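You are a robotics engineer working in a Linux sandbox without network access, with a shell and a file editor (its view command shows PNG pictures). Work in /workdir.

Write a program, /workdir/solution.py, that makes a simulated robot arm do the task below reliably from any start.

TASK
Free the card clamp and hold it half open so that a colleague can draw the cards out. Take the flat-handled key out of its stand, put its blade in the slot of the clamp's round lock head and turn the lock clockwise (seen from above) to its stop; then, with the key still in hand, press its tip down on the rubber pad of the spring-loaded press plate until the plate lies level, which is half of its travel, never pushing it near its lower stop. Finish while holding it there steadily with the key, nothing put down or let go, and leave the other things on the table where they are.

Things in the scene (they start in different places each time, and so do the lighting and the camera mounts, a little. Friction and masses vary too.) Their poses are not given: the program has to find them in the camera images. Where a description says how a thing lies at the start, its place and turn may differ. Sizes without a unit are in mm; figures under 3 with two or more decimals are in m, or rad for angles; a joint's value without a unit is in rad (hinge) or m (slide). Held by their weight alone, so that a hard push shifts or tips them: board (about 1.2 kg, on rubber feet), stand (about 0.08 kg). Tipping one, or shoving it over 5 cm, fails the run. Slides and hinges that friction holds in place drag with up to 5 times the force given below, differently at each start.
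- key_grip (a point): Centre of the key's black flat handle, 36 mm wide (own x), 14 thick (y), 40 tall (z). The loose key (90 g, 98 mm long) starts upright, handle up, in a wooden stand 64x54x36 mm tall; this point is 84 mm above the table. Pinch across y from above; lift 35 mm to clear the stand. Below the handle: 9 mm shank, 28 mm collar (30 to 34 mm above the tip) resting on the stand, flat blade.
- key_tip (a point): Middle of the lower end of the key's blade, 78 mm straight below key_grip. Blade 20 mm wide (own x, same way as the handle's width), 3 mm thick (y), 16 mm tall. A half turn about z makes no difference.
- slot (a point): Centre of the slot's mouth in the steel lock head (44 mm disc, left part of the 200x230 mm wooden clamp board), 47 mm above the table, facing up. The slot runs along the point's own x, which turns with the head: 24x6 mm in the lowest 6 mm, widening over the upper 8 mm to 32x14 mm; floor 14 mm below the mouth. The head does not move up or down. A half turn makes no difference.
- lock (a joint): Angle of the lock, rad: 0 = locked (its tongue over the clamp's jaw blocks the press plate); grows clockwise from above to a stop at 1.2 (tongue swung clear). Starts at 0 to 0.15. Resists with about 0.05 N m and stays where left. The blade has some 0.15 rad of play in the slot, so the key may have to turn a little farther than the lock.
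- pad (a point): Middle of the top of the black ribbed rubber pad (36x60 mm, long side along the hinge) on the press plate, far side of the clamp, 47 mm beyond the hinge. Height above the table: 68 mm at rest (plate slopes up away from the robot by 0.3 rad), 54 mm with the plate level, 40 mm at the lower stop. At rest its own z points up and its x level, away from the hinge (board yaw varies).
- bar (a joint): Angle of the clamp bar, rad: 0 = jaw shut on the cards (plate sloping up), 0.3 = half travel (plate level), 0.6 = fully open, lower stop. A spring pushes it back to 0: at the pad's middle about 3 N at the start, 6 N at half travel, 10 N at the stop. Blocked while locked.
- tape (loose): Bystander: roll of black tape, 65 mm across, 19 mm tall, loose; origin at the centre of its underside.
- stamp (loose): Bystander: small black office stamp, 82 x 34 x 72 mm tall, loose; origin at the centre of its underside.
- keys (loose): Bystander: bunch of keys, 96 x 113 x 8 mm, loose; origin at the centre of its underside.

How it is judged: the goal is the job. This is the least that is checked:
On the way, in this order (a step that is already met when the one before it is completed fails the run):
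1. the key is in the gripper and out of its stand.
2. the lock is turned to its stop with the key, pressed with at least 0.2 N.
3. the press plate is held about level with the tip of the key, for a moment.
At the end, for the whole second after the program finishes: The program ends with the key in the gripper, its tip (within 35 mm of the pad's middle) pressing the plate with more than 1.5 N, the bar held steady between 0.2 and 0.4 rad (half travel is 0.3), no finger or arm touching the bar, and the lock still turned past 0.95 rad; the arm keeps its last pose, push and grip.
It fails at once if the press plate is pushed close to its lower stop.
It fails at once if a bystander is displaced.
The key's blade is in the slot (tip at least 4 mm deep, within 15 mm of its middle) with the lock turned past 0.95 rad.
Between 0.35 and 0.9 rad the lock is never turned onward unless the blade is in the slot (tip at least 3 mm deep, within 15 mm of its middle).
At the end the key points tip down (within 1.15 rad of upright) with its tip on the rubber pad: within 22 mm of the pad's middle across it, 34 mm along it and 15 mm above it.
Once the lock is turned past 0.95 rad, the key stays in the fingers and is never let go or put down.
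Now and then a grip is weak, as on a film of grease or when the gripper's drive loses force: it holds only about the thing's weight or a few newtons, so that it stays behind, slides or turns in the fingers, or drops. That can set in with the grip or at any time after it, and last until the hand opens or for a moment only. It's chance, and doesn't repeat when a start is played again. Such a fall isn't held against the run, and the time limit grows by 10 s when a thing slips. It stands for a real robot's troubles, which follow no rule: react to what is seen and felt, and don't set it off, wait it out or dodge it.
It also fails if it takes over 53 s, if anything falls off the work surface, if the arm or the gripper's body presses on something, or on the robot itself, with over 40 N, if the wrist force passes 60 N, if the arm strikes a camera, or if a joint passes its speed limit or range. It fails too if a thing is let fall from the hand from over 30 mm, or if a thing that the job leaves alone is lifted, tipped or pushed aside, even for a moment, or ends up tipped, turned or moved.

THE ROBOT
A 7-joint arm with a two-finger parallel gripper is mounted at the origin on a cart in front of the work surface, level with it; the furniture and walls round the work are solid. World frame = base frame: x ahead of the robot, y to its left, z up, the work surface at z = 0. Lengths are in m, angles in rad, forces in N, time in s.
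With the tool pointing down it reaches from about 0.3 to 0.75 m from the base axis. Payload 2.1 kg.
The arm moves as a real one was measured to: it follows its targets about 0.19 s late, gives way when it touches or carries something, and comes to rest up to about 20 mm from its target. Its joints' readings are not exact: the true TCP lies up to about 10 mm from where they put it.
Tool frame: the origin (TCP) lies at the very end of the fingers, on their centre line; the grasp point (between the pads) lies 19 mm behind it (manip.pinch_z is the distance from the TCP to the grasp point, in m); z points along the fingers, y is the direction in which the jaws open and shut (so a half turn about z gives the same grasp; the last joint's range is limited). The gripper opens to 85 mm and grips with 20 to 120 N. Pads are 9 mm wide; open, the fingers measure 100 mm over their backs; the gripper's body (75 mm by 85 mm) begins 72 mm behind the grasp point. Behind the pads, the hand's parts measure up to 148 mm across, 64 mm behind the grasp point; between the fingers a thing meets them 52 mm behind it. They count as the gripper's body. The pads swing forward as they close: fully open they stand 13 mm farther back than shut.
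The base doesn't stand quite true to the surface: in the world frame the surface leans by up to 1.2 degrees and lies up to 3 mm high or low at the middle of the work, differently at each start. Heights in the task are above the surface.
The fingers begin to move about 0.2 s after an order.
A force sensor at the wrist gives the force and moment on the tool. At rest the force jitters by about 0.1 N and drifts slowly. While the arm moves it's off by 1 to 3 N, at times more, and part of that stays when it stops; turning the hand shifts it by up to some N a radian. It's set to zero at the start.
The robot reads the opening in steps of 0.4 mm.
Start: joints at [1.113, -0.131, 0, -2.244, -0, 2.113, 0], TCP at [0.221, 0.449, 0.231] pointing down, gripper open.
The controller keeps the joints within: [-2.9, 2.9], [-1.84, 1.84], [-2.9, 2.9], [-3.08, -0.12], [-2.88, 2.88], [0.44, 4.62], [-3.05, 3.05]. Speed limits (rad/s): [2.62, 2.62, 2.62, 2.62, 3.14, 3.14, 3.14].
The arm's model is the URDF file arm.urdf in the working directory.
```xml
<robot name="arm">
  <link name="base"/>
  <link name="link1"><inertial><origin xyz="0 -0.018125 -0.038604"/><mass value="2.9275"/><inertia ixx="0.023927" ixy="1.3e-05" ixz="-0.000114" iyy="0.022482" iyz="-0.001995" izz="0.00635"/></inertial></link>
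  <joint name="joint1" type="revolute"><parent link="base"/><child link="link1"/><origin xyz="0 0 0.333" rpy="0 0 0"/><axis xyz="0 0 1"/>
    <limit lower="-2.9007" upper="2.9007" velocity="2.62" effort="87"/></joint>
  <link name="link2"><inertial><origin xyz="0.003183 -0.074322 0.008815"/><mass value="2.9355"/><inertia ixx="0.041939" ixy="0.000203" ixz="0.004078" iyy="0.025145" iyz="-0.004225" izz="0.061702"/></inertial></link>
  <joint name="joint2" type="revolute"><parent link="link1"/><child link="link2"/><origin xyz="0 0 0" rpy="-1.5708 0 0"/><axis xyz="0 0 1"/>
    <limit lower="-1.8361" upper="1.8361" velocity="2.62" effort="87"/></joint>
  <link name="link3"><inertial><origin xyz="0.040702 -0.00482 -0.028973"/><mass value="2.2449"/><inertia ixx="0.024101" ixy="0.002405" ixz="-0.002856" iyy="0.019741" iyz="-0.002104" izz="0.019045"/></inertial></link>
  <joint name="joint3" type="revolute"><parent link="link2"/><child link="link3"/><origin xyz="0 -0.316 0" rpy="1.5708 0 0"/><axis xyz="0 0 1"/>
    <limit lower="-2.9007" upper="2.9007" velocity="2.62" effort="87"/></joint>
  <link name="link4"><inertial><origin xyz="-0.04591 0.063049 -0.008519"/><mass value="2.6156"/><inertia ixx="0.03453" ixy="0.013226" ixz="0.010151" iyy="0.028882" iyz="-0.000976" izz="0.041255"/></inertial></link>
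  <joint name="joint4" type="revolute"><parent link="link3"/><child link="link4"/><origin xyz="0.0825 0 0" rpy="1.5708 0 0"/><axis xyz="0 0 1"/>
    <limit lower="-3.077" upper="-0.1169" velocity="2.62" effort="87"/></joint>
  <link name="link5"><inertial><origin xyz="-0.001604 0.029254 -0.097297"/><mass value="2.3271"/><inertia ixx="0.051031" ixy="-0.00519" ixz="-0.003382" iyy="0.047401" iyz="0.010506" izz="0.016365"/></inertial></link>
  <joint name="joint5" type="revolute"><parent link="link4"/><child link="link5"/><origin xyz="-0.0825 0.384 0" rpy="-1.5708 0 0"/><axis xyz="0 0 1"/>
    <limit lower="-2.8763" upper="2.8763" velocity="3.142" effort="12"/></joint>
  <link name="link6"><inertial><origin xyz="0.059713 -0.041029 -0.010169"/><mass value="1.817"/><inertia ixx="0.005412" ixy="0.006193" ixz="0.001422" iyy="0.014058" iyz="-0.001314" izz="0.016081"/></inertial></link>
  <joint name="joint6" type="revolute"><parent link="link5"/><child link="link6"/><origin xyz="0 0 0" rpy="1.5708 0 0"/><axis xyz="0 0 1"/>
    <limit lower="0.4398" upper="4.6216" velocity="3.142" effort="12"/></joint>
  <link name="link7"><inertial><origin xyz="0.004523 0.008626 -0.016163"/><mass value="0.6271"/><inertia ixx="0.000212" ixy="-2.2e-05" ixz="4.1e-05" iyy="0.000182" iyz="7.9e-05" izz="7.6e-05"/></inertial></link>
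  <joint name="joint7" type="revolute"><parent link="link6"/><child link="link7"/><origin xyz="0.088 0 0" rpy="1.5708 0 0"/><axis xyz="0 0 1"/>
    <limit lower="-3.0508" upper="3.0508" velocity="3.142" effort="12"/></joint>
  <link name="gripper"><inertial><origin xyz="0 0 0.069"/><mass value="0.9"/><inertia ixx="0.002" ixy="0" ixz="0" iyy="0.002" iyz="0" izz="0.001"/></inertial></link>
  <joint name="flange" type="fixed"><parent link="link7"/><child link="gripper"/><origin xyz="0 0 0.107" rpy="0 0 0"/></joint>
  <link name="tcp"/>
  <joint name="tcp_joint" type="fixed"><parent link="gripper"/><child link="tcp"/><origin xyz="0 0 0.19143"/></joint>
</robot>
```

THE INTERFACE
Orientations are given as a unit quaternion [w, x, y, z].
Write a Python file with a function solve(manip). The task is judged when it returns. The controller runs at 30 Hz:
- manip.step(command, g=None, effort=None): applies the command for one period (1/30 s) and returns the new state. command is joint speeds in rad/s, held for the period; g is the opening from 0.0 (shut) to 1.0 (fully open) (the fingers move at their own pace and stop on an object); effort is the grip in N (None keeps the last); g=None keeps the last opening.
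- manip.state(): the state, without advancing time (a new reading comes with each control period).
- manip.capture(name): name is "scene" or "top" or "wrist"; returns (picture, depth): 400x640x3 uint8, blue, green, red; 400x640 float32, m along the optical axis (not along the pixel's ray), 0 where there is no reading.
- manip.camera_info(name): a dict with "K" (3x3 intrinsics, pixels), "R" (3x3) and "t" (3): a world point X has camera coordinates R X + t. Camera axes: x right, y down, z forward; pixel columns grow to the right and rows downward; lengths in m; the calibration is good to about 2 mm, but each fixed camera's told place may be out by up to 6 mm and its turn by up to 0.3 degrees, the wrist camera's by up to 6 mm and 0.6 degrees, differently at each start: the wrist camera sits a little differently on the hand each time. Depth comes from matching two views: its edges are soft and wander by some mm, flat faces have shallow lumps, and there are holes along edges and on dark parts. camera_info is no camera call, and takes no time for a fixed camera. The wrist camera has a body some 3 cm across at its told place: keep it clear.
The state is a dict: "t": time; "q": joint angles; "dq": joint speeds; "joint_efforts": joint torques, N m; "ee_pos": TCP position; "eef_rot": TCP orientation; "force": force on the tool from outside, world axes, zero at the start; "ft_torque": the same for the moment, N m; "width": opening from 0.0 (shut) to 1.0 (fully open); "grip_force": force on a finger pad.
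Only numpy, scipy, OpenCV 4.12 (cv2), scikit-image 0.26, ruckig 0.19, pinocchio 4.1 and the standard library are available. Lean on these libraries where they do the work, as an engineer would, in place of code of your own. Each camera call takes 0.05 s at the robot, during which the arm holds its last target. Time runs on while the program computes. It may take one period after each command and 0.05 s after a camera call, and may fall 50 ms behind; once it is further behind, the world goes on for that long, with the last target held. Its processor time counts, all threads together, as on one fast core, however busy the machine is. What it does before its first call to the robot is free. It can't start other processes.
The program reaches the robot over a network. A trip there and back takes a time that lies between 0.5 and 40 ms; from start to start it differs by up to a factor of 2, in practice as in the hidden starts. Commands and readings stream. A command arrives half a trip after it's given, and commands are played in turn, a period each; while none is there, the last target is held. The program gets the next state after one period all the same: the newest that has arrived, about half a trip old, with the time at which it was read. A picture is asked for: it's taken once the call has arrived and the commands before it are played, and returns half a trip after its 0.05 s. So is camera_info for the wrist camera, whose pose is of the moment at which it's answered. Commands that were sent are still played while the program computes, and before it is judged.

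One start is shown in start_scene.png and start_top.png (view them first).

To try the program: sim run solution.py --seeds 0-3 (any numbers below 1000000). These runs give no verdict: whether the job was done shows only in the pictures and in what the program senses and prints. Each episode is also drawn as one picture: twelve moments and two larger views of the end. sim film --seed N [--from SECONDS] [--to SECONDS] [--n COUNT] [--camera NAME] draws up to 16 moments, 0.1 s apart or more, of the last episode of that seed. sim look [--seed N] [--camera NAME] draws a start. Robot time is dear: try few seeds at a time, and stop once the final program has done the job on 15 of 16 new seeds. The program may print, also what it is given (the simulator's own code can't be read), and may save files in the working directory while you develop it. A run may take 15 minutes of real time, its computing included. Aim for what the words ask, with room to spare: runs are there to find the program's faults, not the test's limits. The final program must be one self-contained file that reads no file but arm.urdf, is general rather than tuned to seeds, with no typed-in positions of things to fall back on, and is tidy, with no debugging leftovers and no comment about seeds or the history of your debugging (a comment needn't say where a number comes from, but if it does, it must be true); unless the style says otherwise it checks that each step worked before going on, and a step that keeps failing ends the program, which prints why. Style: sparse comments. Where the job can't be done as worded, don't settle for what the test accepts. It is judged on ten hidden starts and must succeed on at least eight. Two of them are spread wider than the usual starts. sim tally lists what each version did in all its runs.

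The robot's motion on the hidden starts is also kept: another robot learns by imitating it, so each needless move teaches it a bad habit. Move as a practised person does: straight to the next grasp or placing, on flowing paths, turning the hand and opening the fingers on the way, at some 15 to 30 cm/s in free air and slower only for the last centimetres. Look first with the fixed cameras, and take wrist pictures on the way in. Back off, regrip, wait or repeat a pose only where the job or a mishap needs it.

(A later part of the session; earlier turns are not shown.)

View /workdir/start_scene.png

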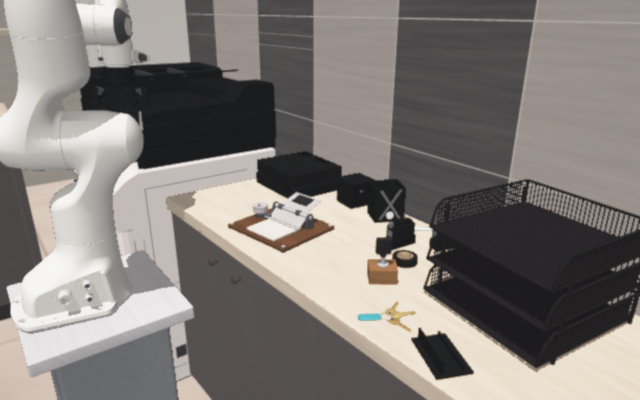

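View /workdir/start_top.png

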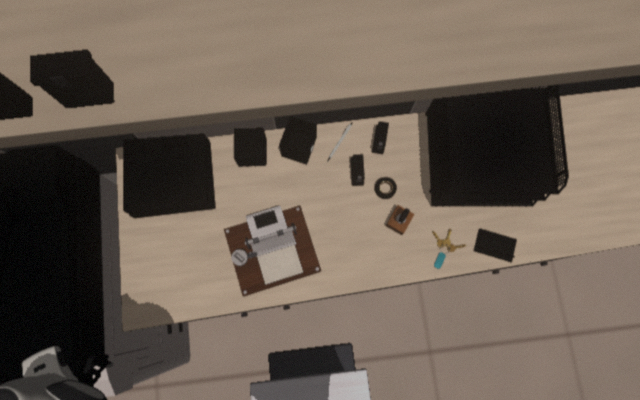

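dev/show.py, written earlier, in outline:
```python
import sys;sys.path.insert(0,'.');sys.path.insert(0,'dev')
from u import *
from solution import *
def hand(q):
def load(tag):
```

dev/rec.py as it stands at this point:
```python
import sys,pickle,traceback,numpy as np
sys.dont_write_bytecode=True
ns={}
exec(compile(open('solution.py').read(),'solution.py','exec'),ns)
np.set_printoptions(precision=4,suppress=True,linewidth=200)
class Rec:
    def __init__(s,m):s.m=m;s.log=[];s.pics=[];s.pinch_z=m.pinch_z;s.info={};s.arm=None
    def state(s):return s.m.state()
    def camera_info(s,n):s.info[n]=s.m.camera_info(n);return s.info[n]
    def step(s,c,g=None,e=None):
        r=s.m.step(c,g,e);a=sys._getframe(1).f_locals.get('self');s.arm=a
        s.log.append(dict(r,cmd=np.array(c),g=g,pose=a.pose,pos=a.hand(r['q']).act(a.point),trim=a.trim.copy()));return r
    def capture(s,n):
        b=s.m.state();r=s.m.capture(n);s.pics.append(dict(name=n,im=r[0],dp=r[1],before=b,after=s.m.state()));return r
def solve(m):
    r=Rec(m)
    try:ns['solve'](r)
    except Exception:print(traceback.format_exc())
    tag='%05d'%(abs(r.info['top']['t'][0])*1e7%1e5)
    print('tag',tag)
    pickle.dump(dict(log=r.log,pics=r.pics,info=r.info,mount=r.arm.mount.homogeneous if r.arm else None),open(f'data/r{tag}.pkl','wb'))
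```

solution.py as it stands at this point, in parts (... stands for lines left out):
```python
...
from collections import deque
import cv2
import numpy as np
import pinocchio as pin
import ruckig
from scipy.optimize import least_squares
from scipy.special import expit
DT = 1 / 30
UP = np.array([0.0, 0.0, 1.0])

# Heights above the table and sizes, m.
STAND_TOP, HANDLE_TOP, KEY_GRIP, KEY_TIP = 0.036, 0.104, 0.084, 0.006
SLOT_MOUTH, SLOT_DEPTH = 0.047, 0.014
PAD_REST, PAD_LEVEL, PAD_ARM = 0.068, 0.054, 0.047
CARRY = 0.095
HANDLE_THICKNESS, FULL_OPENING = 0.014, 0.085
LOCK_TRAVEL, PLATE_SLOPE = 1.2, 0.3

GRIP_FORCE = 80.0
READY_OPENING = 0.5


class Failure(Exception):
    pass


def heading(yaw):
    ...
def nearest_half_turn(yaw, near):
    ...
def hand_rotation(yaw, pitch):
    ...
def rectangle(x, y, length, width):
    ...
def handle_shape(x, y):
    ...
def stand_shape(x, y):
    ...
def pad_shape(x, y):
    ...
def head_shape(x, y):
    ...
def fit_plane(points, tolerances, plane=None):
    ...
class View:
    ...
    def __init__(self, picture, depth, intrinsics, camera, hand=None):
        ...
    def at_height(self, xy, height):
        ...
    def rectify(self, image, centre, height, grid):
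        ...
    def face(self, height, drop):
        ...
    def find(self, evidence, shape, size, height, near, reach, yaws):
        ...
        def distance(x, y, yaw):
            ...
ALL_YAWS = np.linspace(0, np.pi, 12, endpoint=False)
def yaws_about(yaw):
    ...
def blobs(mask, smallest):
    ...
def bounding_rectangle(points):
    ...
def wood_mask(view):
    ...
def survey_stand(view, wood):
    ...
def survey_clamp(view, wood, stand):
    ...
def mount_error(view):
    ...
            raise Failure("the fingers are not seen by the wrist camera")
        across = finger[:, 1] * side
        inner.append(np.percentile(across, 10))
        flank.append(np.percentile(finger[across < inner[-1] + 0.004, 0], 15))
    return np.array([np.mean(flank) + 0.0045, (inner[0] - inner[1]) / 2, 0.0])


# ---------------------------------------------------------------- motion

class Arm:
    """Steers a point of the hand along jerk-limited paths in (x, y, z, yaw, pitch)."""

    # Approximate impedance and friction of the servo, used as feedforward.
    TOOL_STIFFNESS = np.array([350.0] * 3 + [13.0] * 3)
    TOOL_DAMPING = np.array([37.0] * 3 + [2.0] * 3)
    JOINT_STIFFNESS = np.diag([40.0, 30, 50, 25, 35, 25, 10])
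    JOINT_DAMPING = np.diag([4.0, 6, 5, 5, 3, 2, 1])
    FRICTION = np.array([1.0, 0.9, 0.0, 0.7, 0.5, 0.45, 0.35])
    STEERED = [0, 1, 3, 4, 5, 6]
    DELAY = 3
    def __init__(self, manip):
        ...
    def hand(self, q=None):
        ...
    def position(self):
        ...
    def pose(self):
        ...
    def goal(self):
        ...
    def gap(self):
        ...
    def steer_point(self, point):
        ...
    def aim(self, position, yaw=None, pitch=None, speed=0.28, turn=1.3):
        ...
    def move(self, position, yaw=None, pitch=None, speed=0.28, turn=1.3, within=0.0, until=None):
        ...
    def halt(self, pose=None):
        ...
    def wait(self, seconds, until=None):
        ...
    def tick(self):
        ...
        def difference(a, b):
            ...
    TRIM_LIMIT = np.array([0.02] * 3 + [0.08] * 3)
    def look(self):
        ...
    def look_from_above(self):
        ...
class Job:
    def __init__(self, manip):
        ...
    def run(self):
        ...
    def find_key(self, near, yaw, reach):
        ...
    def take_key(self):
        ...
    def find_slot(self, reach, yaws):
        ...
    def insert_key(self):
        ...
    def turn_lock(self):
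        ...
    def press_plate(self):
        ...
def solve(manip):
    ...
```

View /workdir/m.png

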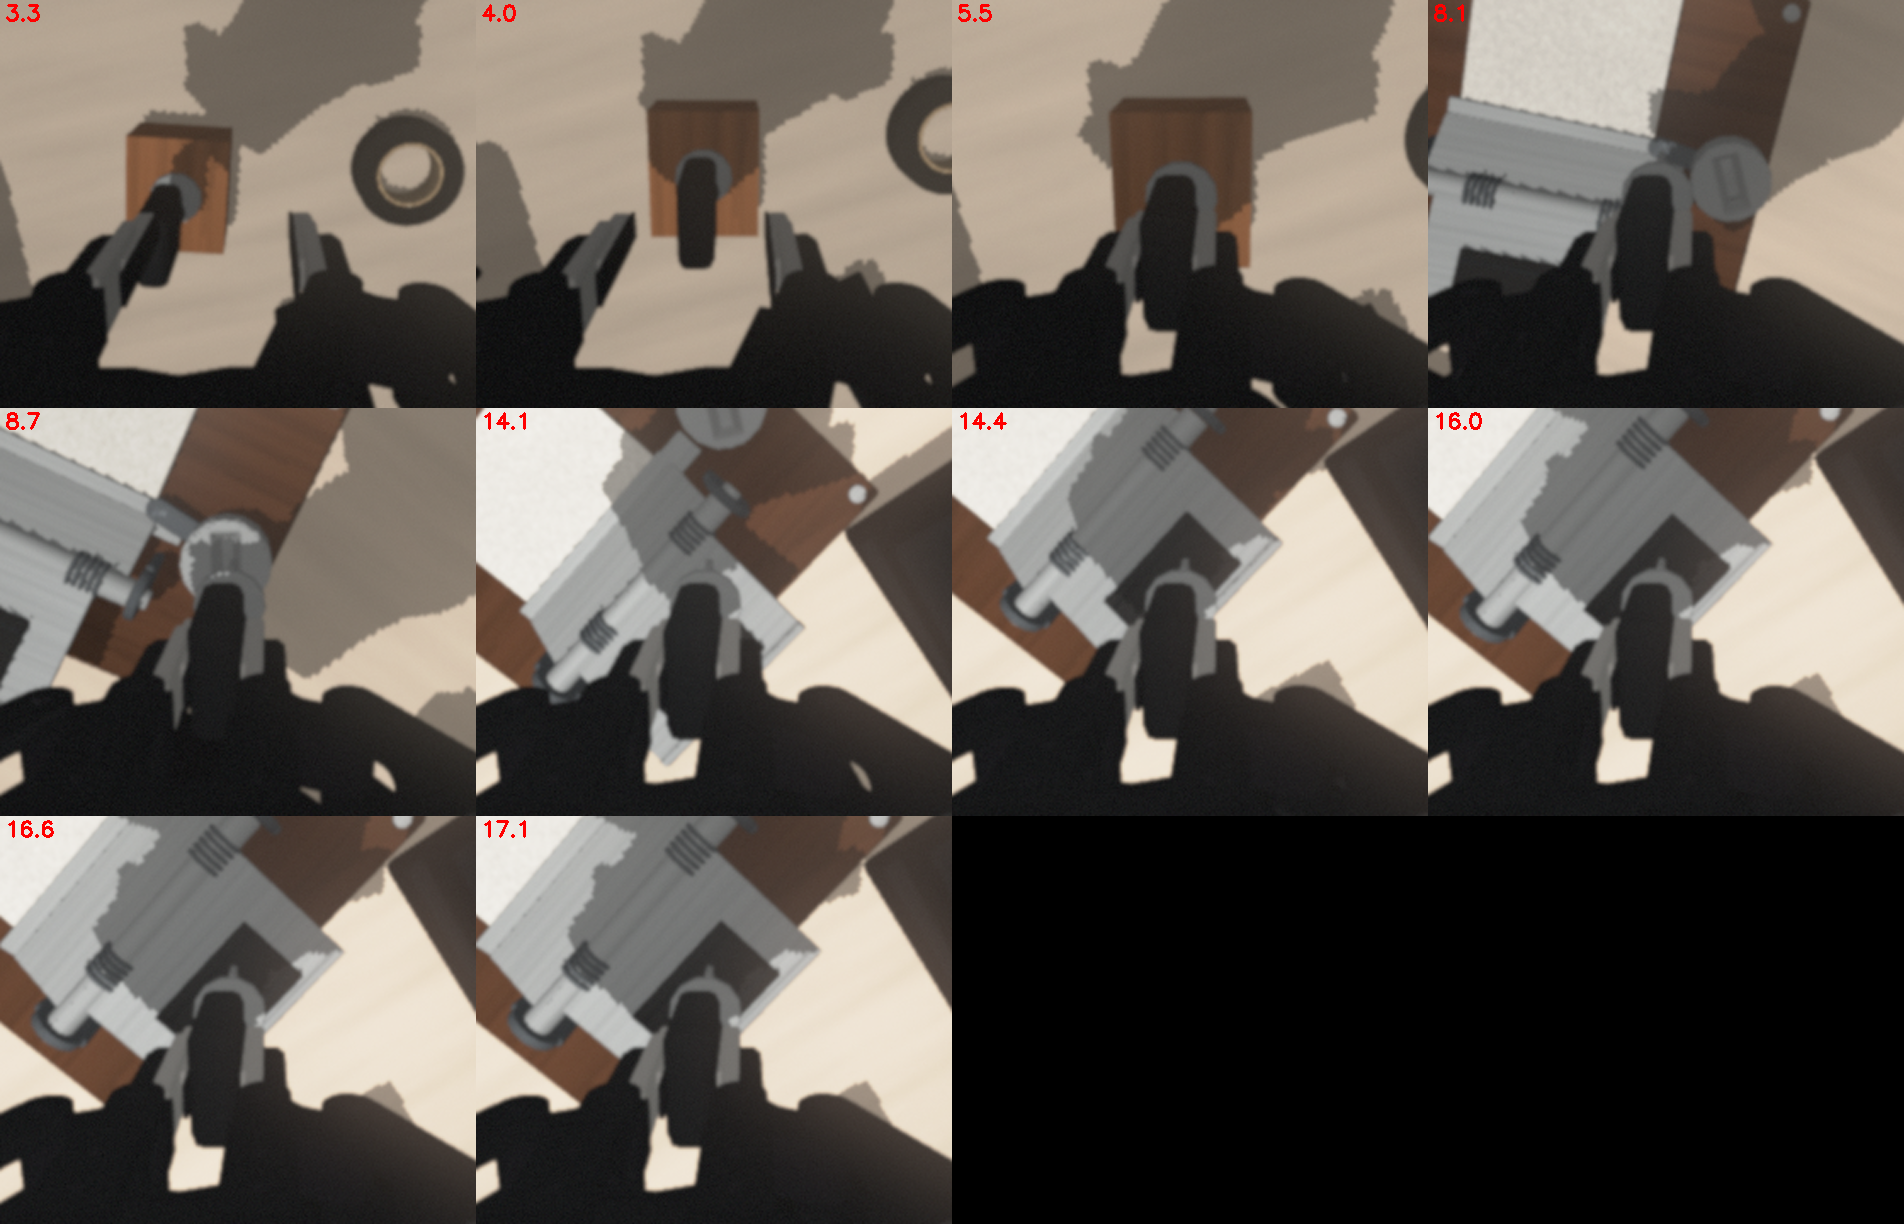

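```bash
cd /workdir; cat > dev/a3.py <<'E'
from show import *
d=load('43579');out=[]
for k in (4,5,6,8,11):
    v=d['views'][k];T=(v.points[v.valid]-v.hand.translation)@v.hand.rotation*1000
    im=np.full((700,400,3),255,np.uint8)
    for z0,z1,w in((-39,1,18),(1,25,4.5),(25,29,14),(43,59,10)):cv2.rectangle(im,(int(200+(-w-1.2)*5),int(330+z0*5)),(int(200+(w-1.2)*5),int(330+z1*5)),(0,200,0))
    for lo,hi,c in((8,13,(255,150,0)),(0,4,(0,0,0)),(0,1,(0,0,255))):
        for p in T[(abs(T[:,1])<hi)&(abs(T[:,1])>=lo)&(abs(T[:,0])<40)&(T[:,2]<74)]:cv2.circle(im,(int(200+p[0]*5),int(330+p[2]*5)),1,c,-1)
    out.append(im)
cv2.imwrite('m.png',np.hstack(out))
out=[];pad=np.array([.5510,.1906,0])+[.096,-.0783,0];yaw=.2276
for k in (7,8,9,11):
    v=d['views'][k];P=v.points[v.valid]-pad;h=v.height[v.valid];x=P@heading(yaw);y=P@heading(yaw+np.pi/2)
    im=np.full((400,900,3),255,np.uint8)
    for lo,hi,c in((0,27,(0,0,0)),(33,45,(0,0,255))):
        m=(abs(y)>=lo)&(abs(y)<hi)&(abs(x)<.12)
        m=(abs(y*1e3)>=lo)&(abs(y*1e3)<hi)&(abs(x)<.12)&(h<.09)
        for a,b in zip(x[m],h[m]):cv2.circle(im,(int(600+a*5000),int(450-b*5000)),0,c,-1)
    cv2.line(im,(600,0),(600,400),(0,200,0));cv2.line(im,(0,180),(900,180),(0,200,0));cv2.line(im,(365,0),(365,400),(0,200,0))
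    out.append(im)
cv2.imwrite('m2.png',np.vstack([np.hstack(out[:2]),np.hstack(out[2:])]))
E
python dev/a3.py
```

View /workdir/m.png

View /workdir/m2.png

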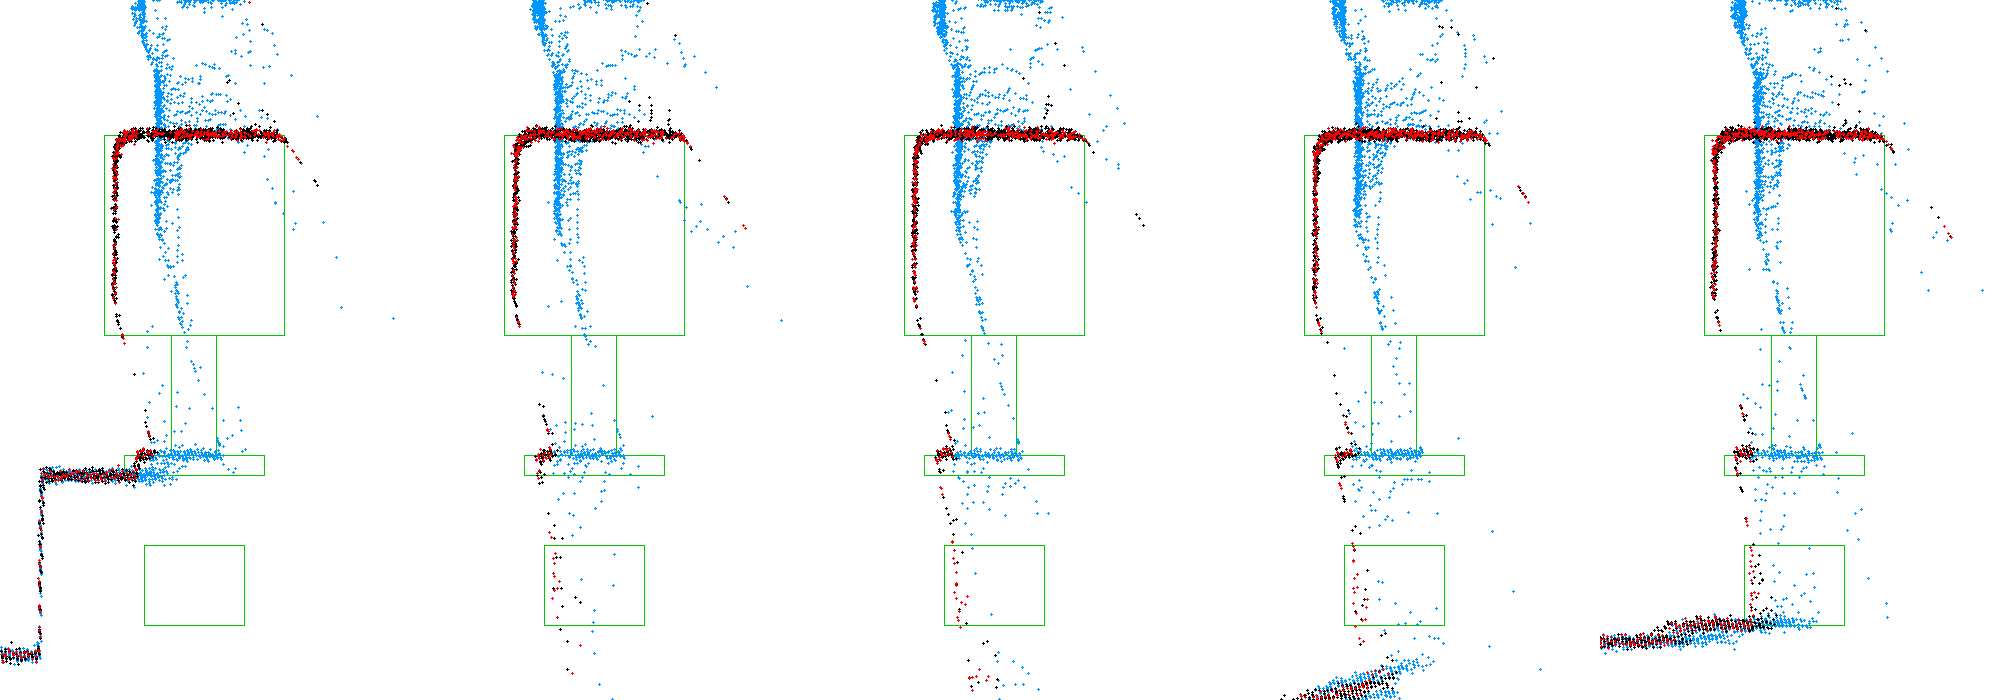

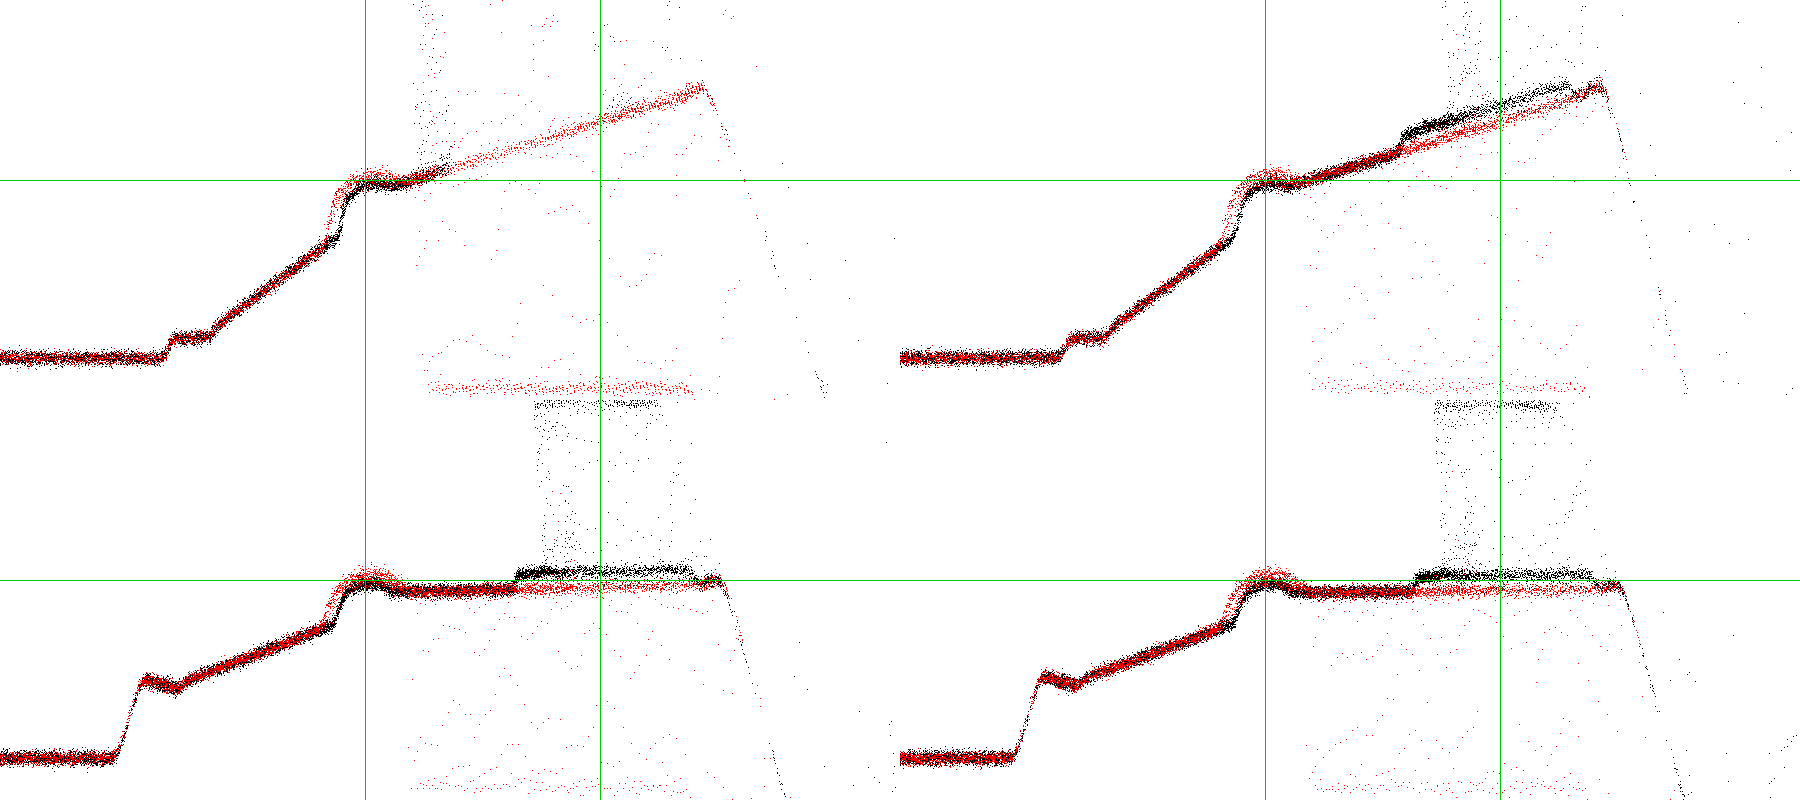

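```bash
cd /workdir; python - <<'E'
s=open('solution.py').read()
head=s[:s.index('# ---------------------------------------------------------------- motion')]
head=head.replace('''READY_OPENING = 0.5
''','''READY_OPENING, LOOSE_OPENING = 0.55, 0.3
TRIES = 4
''').replace('HANDLE_THICKNESS, FULL_OPENING = 0.014, 0.085','KEY_LENGTH, FULL_OPENING = KEY_GRIP - KEY_TIP, 0.085').replace('KEY_LENGTH,','GRIP_TO_TIP,').replace('LOCK_TRAVEL, PLATE_SLOPE = 1.2, 0.3\n','')
head=head.replace('''    pass
''','''    """The job cannot go on."""
''')
body='''def key_in_hand(view):
    """Key tip in the tool frame and its lean in the fingers, from the handle's profile; None if absent."""
    points = (view.points[100:340, 240:360][view.valid[100:340, 240:360]] - view.hand.translation) @ view.hand.rotation
    x, y, z = points.T
    profile = points[(np.abs(y) < 0.004) & (np.abs(x) < 0.045) & (z > -0.068) & (z < 0.04)][:, ::2]
    if len(profile) < 80:
        return None

    def distance(points, x, z, lean):
        dx, dz = points[:, 0] - x, points[:, 1] - z
        across, along = dx * np.cos(lean) - dz * np.sin(lean), dx * np.sin(lean) + dz * np.cos(lean)
        a, b = np.abs(across) - 0.015, np.abs(along) - 0.017
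        rounded = np.hypot(np.maximum(a, 0), np.maximum(b, 0)) + np.minimum(np.maximum(a, b), 0) - 0.003
        return np.where(along < 0.015, rounded, 0.01)

    grid = np.float32(np.mgrid[-0.015:0.016:0.003, -0.046:0.018:0.003, -0.8:0.81:0.1].reshape(3, -1, 1))
    sample = np.float32(profile[::len(profile) // 80])
    cost = np.minimum(np.abs(distance(sample, *grid)), 0.004).sum(1)
    fit = least_squares(lambda p: distance(profile, *p), np.float64(grid[:, cost.argmin(), 0]), loss="cauchy",
                        f_scale=0.0007, x_scale=[1e-3, 1e-3, 0.03], ftol=1e-4, max_nfev=15)
    if np.sum(np.abs(fit.fun) < 0.0015) < 150:
        return None
    x, z, lean = fit.x
    return np.array([x + GRIP_TO_TIP * np.sin(lean), 0.0, z + GRIP_TO_TIP * np.cos(lean)]), lean


def plate_slope(view, pad, board_yaw):
    """Rise of the press plate away from its hinge, rad."""
    low = view.valid & (view.height > 0.03) & (view.height < 0.078)
    offset = view.points[low] - pad
    out, along = offset @ heading(board_yaw), offset @ heading(board_yaw + np.pi / 2)
    rubber = (np.abs(out) < 0.013) & (np.abs(along) < 0.026)
    if rubber.sum() < 40:
        raise Failure("the press plate cannot be seen")
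    return np.median(np.arctan2(view.height[low][rubber] - PAD_LEVEL, out[rubber] + PAD_ARM))


# ---------------------------------------------------------------- motion

class Arm:
    """Steers a point of the hand in (x, y, z, yaw, pitch) as a sum of overlapping jerk-limited strokes."""

    # Approximate impedance and friction of the servo, used as feedforward.
    TOOL_STIFFNESS = np.array([350.0] * 3 + [13.0] * 3)
    TOOL_DAMPING = np.array([37.0] * 3 + [2.0] * 3)
    JOINT_STIFFNESS = np.diag([40.0, 30, 50, 25, 35, 25, 10])
    JOINT_DAMPING = np.diag([4.0, 6, 5, 5, 3, 2, 1])
    FRICTION = np.array([1.0, 0.9, 0.0, 0.7, 0.5, 0.45, 0.35])
    TRIM_LIMIT = np.array([0.02] * 3 + [0.08] * 3)
    STEERED = [0, 1, 3, 4, 5, 6]
    DELAY = 3
    FIRM, YIELDING, FIRM_IN_HEIGHT = np.ones(6), np.zeros(6), np.eye(6)[2]

    def __init__(self, manip):
        self.manip = manip
        self.model = pin.buildModelFromUrdf("arm.urdf")
        self.data = self.model.createData()
        self.tcp = self.model.getFrameId("tcp")
        self.state = manip.state()
        self.q_path = np.array(self.state["q"])
        self.q_sent = self.q_path.copy()
        self.dq_path, self.friction, self.trim = np.zeros(7), np.zeros(7), np.zeros(6)
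        self.opening, self.feedback, self.push, self.unsettled = 1.0, self.FIRM, 0.0, 0

        hand = self.hand()
        _, pitch, yaw = pin.rpy.matrixToRpy(hand.rotation)
        self.point = np.zeros(3)
        self.pose = np.r_[hand.translation, yaw, pitch]
        self.goal = self.pose.copy()
        self.strokes, self.clock, self.arrival = [], 0.0, 0.0
        self.recent = deque([hand] * (self.DELAY + 1), self.DELAY + 1)

        info = manip.camera_info("wrist")
        self.wrist_K = info["K"]
        self.mount = hand.inverse() * pin.SE3(info["R"], info["t"]).inverse()

    def hand(self, q=None):
        pin.framesForwardKinematics(self.model, self.data, np.asarray(self.state["q"] if q is None else q))
        return self.data.oMf[self.tcp].copy()

    @property
    def position(self):
        return self.hand().act(self.point)

    @property
    def yaw(self):
        return nearest_half_turn(pin.rpy.matrixToRpy(self.hand().rotation)[2], self.pose[3])

    @property
    def gap(self):
        return self.state["width"] * FULL_OPENING

    def steer_point(self, point):
        shift = np.r_[hand_rotation(*self.pose[3:]) @ (point - self.point), 0, 0]
        self.pose, self.goal, self.point = self.pose + shift, self.goal + shift, point

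    def aim(self, position, yaw=None, pitch=None, speed=0.28, turn=1.4):
        """Add a straight stroke from the present goal to a new one."""
        goal = np.r_[position, self.goal[3] if yaw is None else yaw, self.goal[4] if pitch is None else pitch]
        change = goal - self.goal
        length = np.linalg.norm(change[:3])
        plan = ruckig.InputParameter(3)
        plan.current_position = [length, abs(change[3]), abs(change[4])]
        plan.target_position = [0.0] * 3
        plan.max_velocity, plan.max_acceleration, plan.max_jerk = [speed, turn, 0.8], [0.7, 3.5, 2.0], [3.0, 20.0, 10.0]
        plan.synchronization = ruckig.Synchronization.Phase
        path = ruckig.Trajectory(3)
        ruckig.Ruckig(3).calculate(plan, path)
        direction = np.r_[change[:3] / max(length, 1e-9), np.sign(change[3:])]
        self.strokes.append((self.clock, path, direction))
        self.goal, self.arrival = goal, max(self.arrival, self.clock + path.duration)

    def follow(self, overlap=-DELAY * DT, until=None):
        """Run until `overlap` seconds of motion are left; True if `until` held first."""
        while self.clock < self.arrival - overlap:
            if until and until():
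                return True
            self.tick()
        return False

    def move(self, position, yaw=None, pitch=None, speed=0.28, turn=1.4, overlap=-DELAY * DT, until=None):
        self.aim(position, yaw, pitch, speed, turn)
        return self.follow(overlap, until)

    def halt(self):
        """Drop the strokes under way and brake along the path."""
        velocity = sum(np.array(path.at_time(self.clock - start)[1])[[0, 0, 0, 1, 2]] * -direction
                       for start, path, direction in self.strokes) + np.zeros(5)
        self.strokes, self.goal, self.arrival = [], self.pose.copy(), self.clock
        if np.linalg.norm(velocity[:3]) > 0.06:
            for share in np.linspace(1, 0, 7)[1:-1]:
                self.goal = self.goal + share * DT * velocity
                self.tick()
        self.dq_path = np.zeros(7)

    def wait(self, seconds, until=None):
        self.arrival = max(self.arrival, self.clock + seconds)
        held = self.follow(0.0, until)
        self.arrival = max([self.clock] + [start + path.duration for start, path, _ in self.strokes])
        return held

    def tick(self):
        self.clock += DT
        self.strokes = [s for s in self.strokes if self.clock - s[0] < s[1].duration]
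        before, self.pose = self.pose, self.goal.copy()
        for start, path, direction in self.strokes:
            self.pose -= np.array(path.at_time(self.clock - start)[0])[[0, 0, 0, 1, 2]] * direction
        rotation = hand_rotation(*self.pose[3:])
        self.servo(pin.SE3(rotation, self.pose[:3] - rotation @ self.point), np.linalg.norm((self.pose - before)[:3]) / DT)

    def servo(self, wanted, speed):
        def difference(a, b):
            return np.r_[a.translation - b.translation, pin.log3(a.rotation @ b.rotation.T)]

        q = self.q_path.copy()
        inverse = np.zeros((7, 6))
        for _ in range(2):
            jacobian = pin.computeFrameJacobian(self.model, self.data, q, self.tcp, pin.LOCAL_WORLD_ALIGNED)
            inverse[self.STEERED] = np.linalg.inv(jacobian[:, self.STEERED])
            q += inverse @ difference(wanted, self.hand(q))
        dq = (q - self.q_path) / DT
        ddq = (dq - self.dq_path) / DT
        self.q_path, self.dq_path = q, dq

        self.recent.append(wanted)
        self.unsettled = max(self.unsettled - 1, 0)
        error = difference(self.recent[0], self.hand()) * self.feedback
        if not self.unsettled:
            self.trim = np.clip(self.trim + 2.5 * DT * error / (1 + (speed / 0.1) ** 2), -self.TRIM_LIMIT, self.TRIM_LIMIT)
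        self.friction += 0.4 * (self.FRICTION * np.tanh((dq + 3 * inverse @ error) / 0.015) - self.friction)

        stiffness = jacobian.T * self.TOOL_STIFFNESS @ jacobian + self.JOINT_STIFFNESS
        damping = jacobian.T * self.TOOL_DAMPING @ jacobian + self.JOINT_DAMPING
        torque = pin.crba(self.model, self.data, q) @ ddq + damping @ dq + self.friction - self.push * jacobian[2]
        target = q + inverse @ (self.trim + 0.3 * error) + np.linalg.solve(stiffness, torque)
        command = np.clip((target - self.q_sent) / DT, -1.9, 1.9)
        self.q_sent += command * DT
        self.state = self.manip.step(command, self.opening, GRIP_FORCE)

    def look(self):
        before = self.state
        picture, depth = self.manip.capture("wrist")
        self.state = self.manip.state()
        self.unsettled = 5
        # The picture dates from the start of the camera's 0.05 s.
        share = np.clip(1 - 0.05 / max(self.state["t"] - before["t"], 0.05), 0, 1)
        hand = self.hand(before["q"] + share * (self.state["q"] - before["q"]))
        return View(picture, depth, self.wrist_K, hand * self.mount, hand)

    def look_from_above(self):
        info = self.manip.camera_info("top")
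        return View(*self.manip.capture("top"), info["K"], pin.SE3(info["R"], info["t"]).inverse())


# ---------------------------------------------------------------- the job

class Job:
    def __init__(self, manip):
        self.arm = arm = Arm(manip)
        self.usual_tip = np.array([0.0, 0.0, GRIP_TO_TIP - manip.pinch_z])
        self.lean = 0.0
        arm.mount.translation = arm.mount.translation - mount_error(arm.look())
        view = arm.look_from_above()
        wood = wood_mask(view)
        self.stand, self.stand_yaw = survey_stand(view, wood)
        self.slot, self.slot_yaw, pad, self.board_yaw = survey_clamp(view, wood, self.stand)
        self.slot_to_pad = pad - self.slot

    def run(self):
        self.take_key()
        self.carry_to_lock()
        locked_yaw = self.slot_yaw
        for _ in range(TRIES):
            self.insert_key()
            self.turn_lock()
            self.draw_key(self.slot - SLOT_DEPTH * UP, self.slot[2] + 0.036, 0.012)
            self.carry_to_pad()
            turned = (locked_yaw - self.slot_yaw + 0.5) % np.pi - 0.5
            self.say(f"lock turned by {turned:.2f} rad")
            if turned > 0.98:
                return self.press_plate()
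            self.carry_to_lock()
        raise Failure("the lock does not reach its stop")

    def say(self, text):
        print(f"{self.arm.state['t']:5.1f} s: {text}")

    def track_key(self, view):
        """Steer the key's tip as seen in the fingers; returns how far it has slipped."""
        seen = key_in_hand(view)
        if seen is None or self.arm.gap < 0.005:
            raise Failure("the key has dropped from the fingers")
        tip, self.lean = seen
        slip = np.linalg.norm(tip - self.arm.point)
        self.arm.steer_point(tip)
        print('  key', self.arm.state['t'], tip, self.lean, slip)
        return slip

    def find_slot(self, view, reach, yaws):
        slot, yaw, match = view.find(view.face(SLOT_MOUTH, 0.003), head_shape, 0.022, SLOT_MOUTH, self.slot, reach, yaws)
        print('  slot', self.arm.state['t'], slot, yaw, match)
        if match > 0.35:
            self.slot, self.slot_yaw = slot, nearest_half_turn(yaw, self.slot_yaw)
        return match > 0.35

    def close_on_key(self):
        arm = self.arm
        arm.opening = 0.0
        arm.wait(0.9, lambda: arm.state["grip_force"] > 0.5 * GRIP_FORCE)
        return 0.008 < arm.gap < 0.018

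    def take_key(self):
        arm = self.arm
        arm.steer_point(self.usual_tip)
        for _ in range(TRIES):
            yaw = nearest_half_turn(self.stand_yaw, np.arctan2(self.stand[1], self.stand[0]))
            arm.move(self.stand + 0.055 * UP, yaw, 0.0, overlap=1.2)
            arm.opening = READY_OPENING
            arm.follow(0.4)
            view = arm.look()
            stand, yaw, match = view.find(view.face(STAND_TOP, 0.003), stand_shape, 0.043, STAND_TOP, self.stand, 0.035, [yaw])
            print('  stand', arm.state['t'], stand - self.stand, yaw, match)
            if match < 0.3:
                continue
            self.stand, self.stand_yaw = stand, yaw
            arm.move(stand + 0.012 * UP, yaw, speed=0.12, overlap=0.3)
            view = arm.look()
            top, yaw, match = view.find(view.face(HANDLE_TOP, 0.003), handle_shape, 0.02, HANDLE_TOP, stand, 0.012, yaws_about(yaw))
            print('  handle', arm.state['t'], top - stand, yaw, match)
            if match < 0.3:
                continue
            seat = top - (HANDLE_TOP - KEY_TIP) * UP
            arm.move(seat, yaw, speed=0.1, overlap=0.1)
            if self.close_on_key():
                print('  grasp', arm.position - seat)
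                self.draw_key(seat, seat[2] + CARRY - KEY_TIP, 0.016)
                return self.say("key taken")
            arm.opening = READY_OPENING
            arm.wait(0.4)
        raise Failure("the key could not be taken from its stand")

    def regrip(self, seat):
        """Rest the key on its seat, loosen the fingers round it and grip it afresh."""
        arm = self.arm
        self.say("the key slips, gripping it again")
        arm.feedback = arm.YIELDING
        arm.move(np.r_[arm.goal[:2], min(seat[2], arm.goal[2])], speed=0.06)
        arm.opening = LOOSE_OPENING
        arm.wait(0.6, lambda: arm.gap > 0.02)
        arm.feedback = arm.FIRM
        arm.steer_point(self.usual_tip)
        arm.move(seat, pitch=0.0, speed=0.08, overlap=0.1)
        self.lean = 0.0
        if not self.close_on_key():
            raise Failure("the key was lost while gripping it again")

    def draw_key(self, seat, height, check):
        """Lift the key straight off its seat, checking early that it comes along; returns still rising."""
        arm = self.arm
        for _ in range(TRIES):
            arm.move(np.r_[arm.goal[:2], height], speed=0.15, until=lambda: arm.position[2] > seat[2] + check)
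            slip = self.track_key(arm.look())
            if slip < 0.006:
                arm.feedback = arm.FIRM
                return arm.follow(until=lambda: arm.pose[2] > seat[2] + 2.2 * check)
            arm.halt()
            self.regrip(seat)
        raise Failure("the key keeps slipping in the fingers")

    def carry_to_lock(self):
        arm = self.arm
        self.slot_yaw = nearest_half_turn(self.slot_yaw, (np.arctan2(self.slot[1], self.slot[0]) + 0.6 + arm.goal[3]) / 2)
        arm.move(self.slot + 0.042 * UP, self.slot_yaw, self.lean, overlap=0.45)
        for _ in range(TRIES):
            view = arm.look()
            self.track_key(view)
            if self.find_slot(view, 0.035, ALL_YAWS):
                return
            arm.move(self.slot + 0.05 * UP + 0.025 * heading(arm.goal[3]))
        raise Failure("the lock's slot was not found")

    def insert_key(self):
        arm = self.arm
        for _ in range(TRIES):
            arm.move(self.slot + 0.01 * UP, self.slot_yaw, self.lean, speed=0.12, overlap=0.2)
            view = arm.look()
            self.track_key(view)
            self.find_slot(view, 0.008, [self.slot_yaw])
            floor = self.slot - SLOT_DEPTH * UP
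            arm.move(floor - 0.006 * UP, self.slot_yaw, self.lean, speed=0.04, until=lambda: arm.position[2] < self.slot[2] + 0.004)
            free = arm.state["force"][2]

            def bottomed():
                low = arm.position[2] < floor[2] + 0.004
                return arm.state["force"][2] > free + (2.5 if low else 7.0)

            touched = arm.follow(until=bottomed)
            arm.feedback = arm.YIELDING
            arm.halt()
            depth = self.slot[2] - arm.position[2]
            self.say(f"blade {1000 * depth:.0f} mm deep")
            if depth > 0.01:
                if not touched or np.linalg.norm(arm.point - self.usual_tip) > 0.01:
                    self.regrip(floor)
                    arm.feedback = arm.YIELDING
                return
            arm.feedback = arm.FIRM
            arm.move(self.slot + 0.02 * UP, speed=0.1, overlap=0.0)
        raise Failure("the blade does not enter the slot")

    def turn_lock(self):
        arm = self.arm
        start, rest = arm.yaw, arm.state["ft_torque"][2]
        place = np.r_[arm.goal[:2], arm.position[2] - 0.001]
        torques = []

        def at_stop():
            turned, torque = start - arm.yaw, arm.state["ft_torque"][2] - rest
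            if 0.5 < turned < 0.95:
                torques.append(torque)
            return torque > (np.median(torques) + 0.15 if turned > 0.95 else 0.6)

        stopped = (arm.move(place, start - 1.05, turn=1.3, overlap=0.2, until=at_stop)
                   or arm.move(place, start - 1.85, turn=0.45, until=at_stop))
        arm.halt()
        self.say(f"key turned by {start - arm.yaw:.2f} rad, {'stop felt' if stopped else 'no stop felt'}")
        arm.move(place, arm.yaw + 0.16, overlap=0.25)

    def carry_to_pad(self):
        arm = self.arm
        arm.move(self.slot + self.slot_to_pad + 0.014 * UP, pitch=self.lean, speed=0.22, overlap=0.3)
        view = arm.look()
        self.track_key(view)
        if not self.find_slot(view, 0.01, ALL_YAWS):
            raise Failure("the lock cannot be seen to be open")

    def press_plate(self):
        arm = self.arm
        pad = self.slot + self.slot_to_pad + 0.002 * heading(self.board_yaw)
        arm.move(pad + 0.004 * UP, pitch=self.lean, speed=0.1, overlap=0.2)
        free = arm.state["force"][2]
        level = pad - (PAD_REST - PAD_LEVEL) * UP + 0.002 * heading(self.board_yaw)

        def blocked():
            load = arm.state["force"][2] - free
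            if arm.position[2] < pad[2]:
                arm.feedback = arm.FIRM_IN_HEIGHT
                arm.push += 0.3 * (np.clip(load, 0.0, 5.0) - arm.push)
            return load > 14.0

        for _ in range(2 * TRIES):
            if arm.move(level, speed=0.03, overlap=-0.3, until=blocked):
                arm.halt()
                raise Failure("the press plate is blocked")
            arm.feedback = arm.YIELDING
            arm.wait(0.2)
            slope, load = plate_slope(arm.look(), pad, self.board_yaw), arm.state["force"][2] - free
            self.say(f"plate {slope:+.3f} rad from level, pressed with {load:.1f} N")
            if abs(slope) < 0.04 and load > 2.0:
                return
            level[2] = arm.position[2] - PAD_ARM * np.sin(slope)
            if arm.hand().translation[2] < pad[2] + 0.005:
                break
        raise Failure("the plate cannot be held level")


def solve(manip):
    try:
        Job(manip).run()
    except Failure as failure:
        print(f"Stopped: {failure}.")
'''
open('solution.py','w').write(head+body)
E
cat > dev/t2.py <<'E'
from show import *
import time
np.set_printoptions(precision=4)
d=load('43579')
for v in d['views'][3:]:
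    t=time.process_time();r=key_in_hand(v);print(v.t,r,time.process_time()-t)
    if v.t>14.3:print(plate_slope(v,np.array([.647,.1123,0]),.2276))
E
python dev/t2.py
```

```text
4.0167 (array([-0.0713,  0.    , -0.0011]), np.float64(-1.5538357902276991)) 0.013914590000000171
5.5 (array([0.0002, 0.    , 0.059 ]), np.float64(-0.010266764952488829)) 0.010699339999999946
8.0583 (array([0.    , 0.    , 0.0589]), np.float64(-0.012685494044677885)) 0.010413009999999945
8.7417 (array([0.0002, 0.    , 0.059 ]), np.float64(-0.009999531871725179)) 0.010498220000000114
14.1333 (array([0.0005, 0.    , 0.059 ]), np.float64(-0.00890864395233996)) 0.009463629999999945
14.45 (array([0.0004, 0.    , 0.059 ]), np.float64(-0.010110950771519226)) 0.00988696
0.3075683900300823
16.0083 (array([0.0002, 0.    , 0.059 ]), np.float64(-0.010514711147186138)) 0.010344179999999925
0.03806677694766682
16.5583 (array([0.0004, 0.    , 0.059 ]), np.float64(-0.009365429276260339)) 0.010641609999999968
0.02982810284868349
17.1083 (array([0.0001, 0.    , 0.059 ]), np.float64(-0.012122467294114338)) 0.011435979999999901
0.022395019637074215
```

```bash
cd /workdir; python - <<'E'
s=open('solution.py').read()
s=s.replace("if np.sum(np.abs(fit.fun) < 0.0015) < 150:","if np.sum(np.abs(fit.fun) < 0.0015) < 150 or abs(fit.x[2]) > 1.0:")
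s=s.replace("""            self.stand, self.stand_yaw = stand, yaw
""","""            self.slot = self.slot + stand - self.stand
            self.stand, self.stand_yaw = stand, yaw
""")
open('solution.py','w').write(s)
E
sim run dev/rec.py --seeds 2-5
```

```text
seed 2: ran (16.78 s)
  peaks (forces smoothed over 0.04 s; joint_speed as a share of its limit): {'wrist_N': 6.67, 'joint_speed': 0.43}
  printed:
      stand 2.9583 [-0.0016 -0.0091 -0.0008] 0.1676401909188638 0.6771963
      handle 3.5167 [-0.0014 -0.0007  0.0664] 0.1489430993429946 0.7470281
      grasp [ 0.0005 -0.0013 -0.0005]
      key 5.2 [0.0021 0.     0.0582] -0.002078677121826033 0.002375643132852618
      5.2 s: key taken
      key 6.5167 [0.0026 0.     0.0582] 0.004693930281516433 0.0005054670073783474
      slot 6.5167 [0.6362 0.0604 0.051 ] 2.9753914006917097 0.81032246
      key 7.1 [0.0027 0.     0.0582] 0.005065195476240606 6.903463433609201e-05
      slot 7.1 [0.637  0.0613 0.0515] -0.20802593521610105 0.5233413
      7.9 s: blade 15 mm deep
      9.8 s: key turned by 1.30 rad, stop felt
      key 10.7917 [0.0029 0.     0.0582] 0.0077058304596696985 0.00022678902793383558
      key 11.675 [0.0025 0.     0.0582] 0.003556604316106187 0.00036750056308765874
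      slot 11.675 [0.6364 0.0594 0.0497] 1.9163131762932253 0.816245
     11.7 s: lock turned by 1.06 rad
     13.4 s: plate -0.053 rad from level, pressed with 7.0 N
     14.2 s: plate -0.046 rad from level, pressed with 6.6 N
     14.8 s: plate -0.041 rad from level, pressed with 6.4 N
     15.5 s: plate -0.030 rad from level, pressed with 6.3 N
    tag 25527
seed 3: ran (17.44 s, 0.05 s of it while the program computed)
  peaks (forces smoothed over 0.04 s; joint_speed as a share of its limit): {'wrist_N': 7.51, 'joint_speed': 0.42}
  printed:
      stand 3.3417 [ 0.0005 -0.0065  0.0042] -0.6139257070735894 0.6429053
      handle 3.8667 [-0.002  0.002  0.067] -0.5957280053409227 0.80760086
      grasp [ 0.0004 -0.0012 -0.001 ]
      key 5.5167 [0.002  0.     0.0586] 0.017982903620738892 0.002099879967660983
      5.5 s: key taken
      key 7.0667 [0.0022 0.     0.0585] 0.018959765421577922 0.0001968488322063162
      slot 7.0667 [0.5649 0.0431 0.0502] 0.604985605003326 0.5955027
      key 7.6583 [0.0021 0.     0.0585] 0.020337364134404325 3.108165660450255e-05
      slot 7.6583 [0.5654 0.0457 0.051 ] 0.6109915497912607 0.48078412
      8.4 s: blade 14 mm deep
     10.5 s: key turned by 1.32 rad, stop felt
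      key 11.4083 [0.0019 0.     0.0586] 0.015602863520870706 0.00025900664537907564
      key 12.2917 [0.0023 0.     0.0586] 0.020245197422118104 0.0003946350758036543
      slot 12.2917 [0.5643 0.0423 0.049 ] 2.6821339849942354 0.83610165
     12.3 s: lock turned by 1.06 rad
     14.0 s: plate -0.062 rad from level, pressed with 7.5 N
     14.8 s: plate -0.052 rad from level, pressed with 7.1 N
     15.5 s: plate -0.040 rad from level, pressed with 6.6 N
     16.1 s: plate -0.034 rad from level, pressed with 6.5 N
    tag 29206
seed 4: ran (16.31 s)
  peaks (forces smoothed over 0.04 s; joint_speed as a share of its limit): {'wrist_N': 6.37, 'joint_speed': 0.43}
  printed:
      stand 2.6583 [ 0.0113 -0.0088  0.0022] -0.06158857905754848 0.6770019
      handle 3.2167 [-0.0015  0.0016  0.0672] -0.06723447785963545 0.85839194
      grasp [ 0.0013 -0.0015 -0.0002]
      key 4.8667 [0.0001 0.     0.059 ] -0.008764264539822373 0.0003252229022635437
      4.9 s: key taken
      key 6.2917 [0.0003 0.     0.059 ] -0.006301811507553575 0.00016772920646784465
      slot 6.2917 [0.6212 0.1566 0.0475] 0.32118430856761737 0.6000284
      key 6.875 [-0.0001  0.      0.0591] -0.011426838288438412 0.0003713928189201443
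      slot 6.875 [0.6213 0.156  0.0481] 0.3455784639241637 0.48048803
      7.7 s: blade 16 mm deep
      9.9 s: key turned by 1.42 rad, stop felt
      key 10.8917 [-0.0006  0.      0.0575] -0.019763232160852812 0.0016796384804528715
      key 11.7833 [-0.0008  0.      0.0575] -0.021526077449966263 0.00019702150597428536
      slot 11.7833 [0.6198 0.1513 0.0459] 2.3154155495502327 0.8322636
     11.8 s: lock turned by 1.15 rad
     13.5 s: plate -0.080 rad from level, pressed with 7.2 N
     14.3 s: plate -0.054 rad from level, pressed with 6.5 N
     15.0 s: plate -0.033 rad from level, pressed with 6.2 N
    tag 51328
seed 5: ran (17.14 s)
  peaks (forces smoothed over 0.04 s; joint_speed as a share of its limit): {'wrist_N': 7.57, 'joint_speed': 0.43}
  printed:
      stand 3.2 [ 0.0042 -0.0123  0.0056] -0.6403865812846085 0.63547796
      handle 3.7167 [-0.0011  0.0027  0.0675] -0.6684268310931781 0.7989396
      grasp [ 0.0006 -0.0014 -0.0008]
      key 5.3667 [0.0001 0.     0.059 ] -0.005947263446184424 0.00035049541834188304
      5.4 s: key taken
      key 7.4583 [0.0002 0.     0.059 ] -0.005467458941841084 0.0001946610400187532
      slot 7.4583 [0.5047 0.2148 0.0514] 0.48324554474073717 0.8233226
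      key 8.0417 [0.0002 0.     0.059 ] -0.004967532535256955 2.1416210773435065e-05
      slot 8.0417 [0.5056 0.2167 0.0519] 0.43350270028174476 0.45306018
      8.8 s: blade 14 mm deep
     10.9 s: key turned by 1.35 rad, stop felt
      key 11.8 [0.0004 0.     0.059 ] -0.003999324321492536 0.00014265593463424922
      key 12.6833 [0.0001 0.     0.059 ] -0.006435005214415666 0.00023465161704190994
      slot 12.6833 [0.505  0.2127 0.0504] 2.500270554569355 0.81871545
     12.7 s: lock turned by 1.12 rad
     14.4 s: plate -0.055 rad from level, pressed with 7.0 N
     15.2 s: plate -0.045 rad from level, pressed with 6.6 N
     15.8 s: plate -0.039 rad from level, pressed with 6.4 N
    tag 13703
seed 2 drawn, picture: /workdir/pics/film_8_2.png
seed 3 drawn, picture: /workdir/pics/film_8_3.png
seed 4 drawn, picture: /workdir/pics/film_8_4.png
seed 5 drawn, picture: /workdir/pics/film_8_5.png
4 run
```

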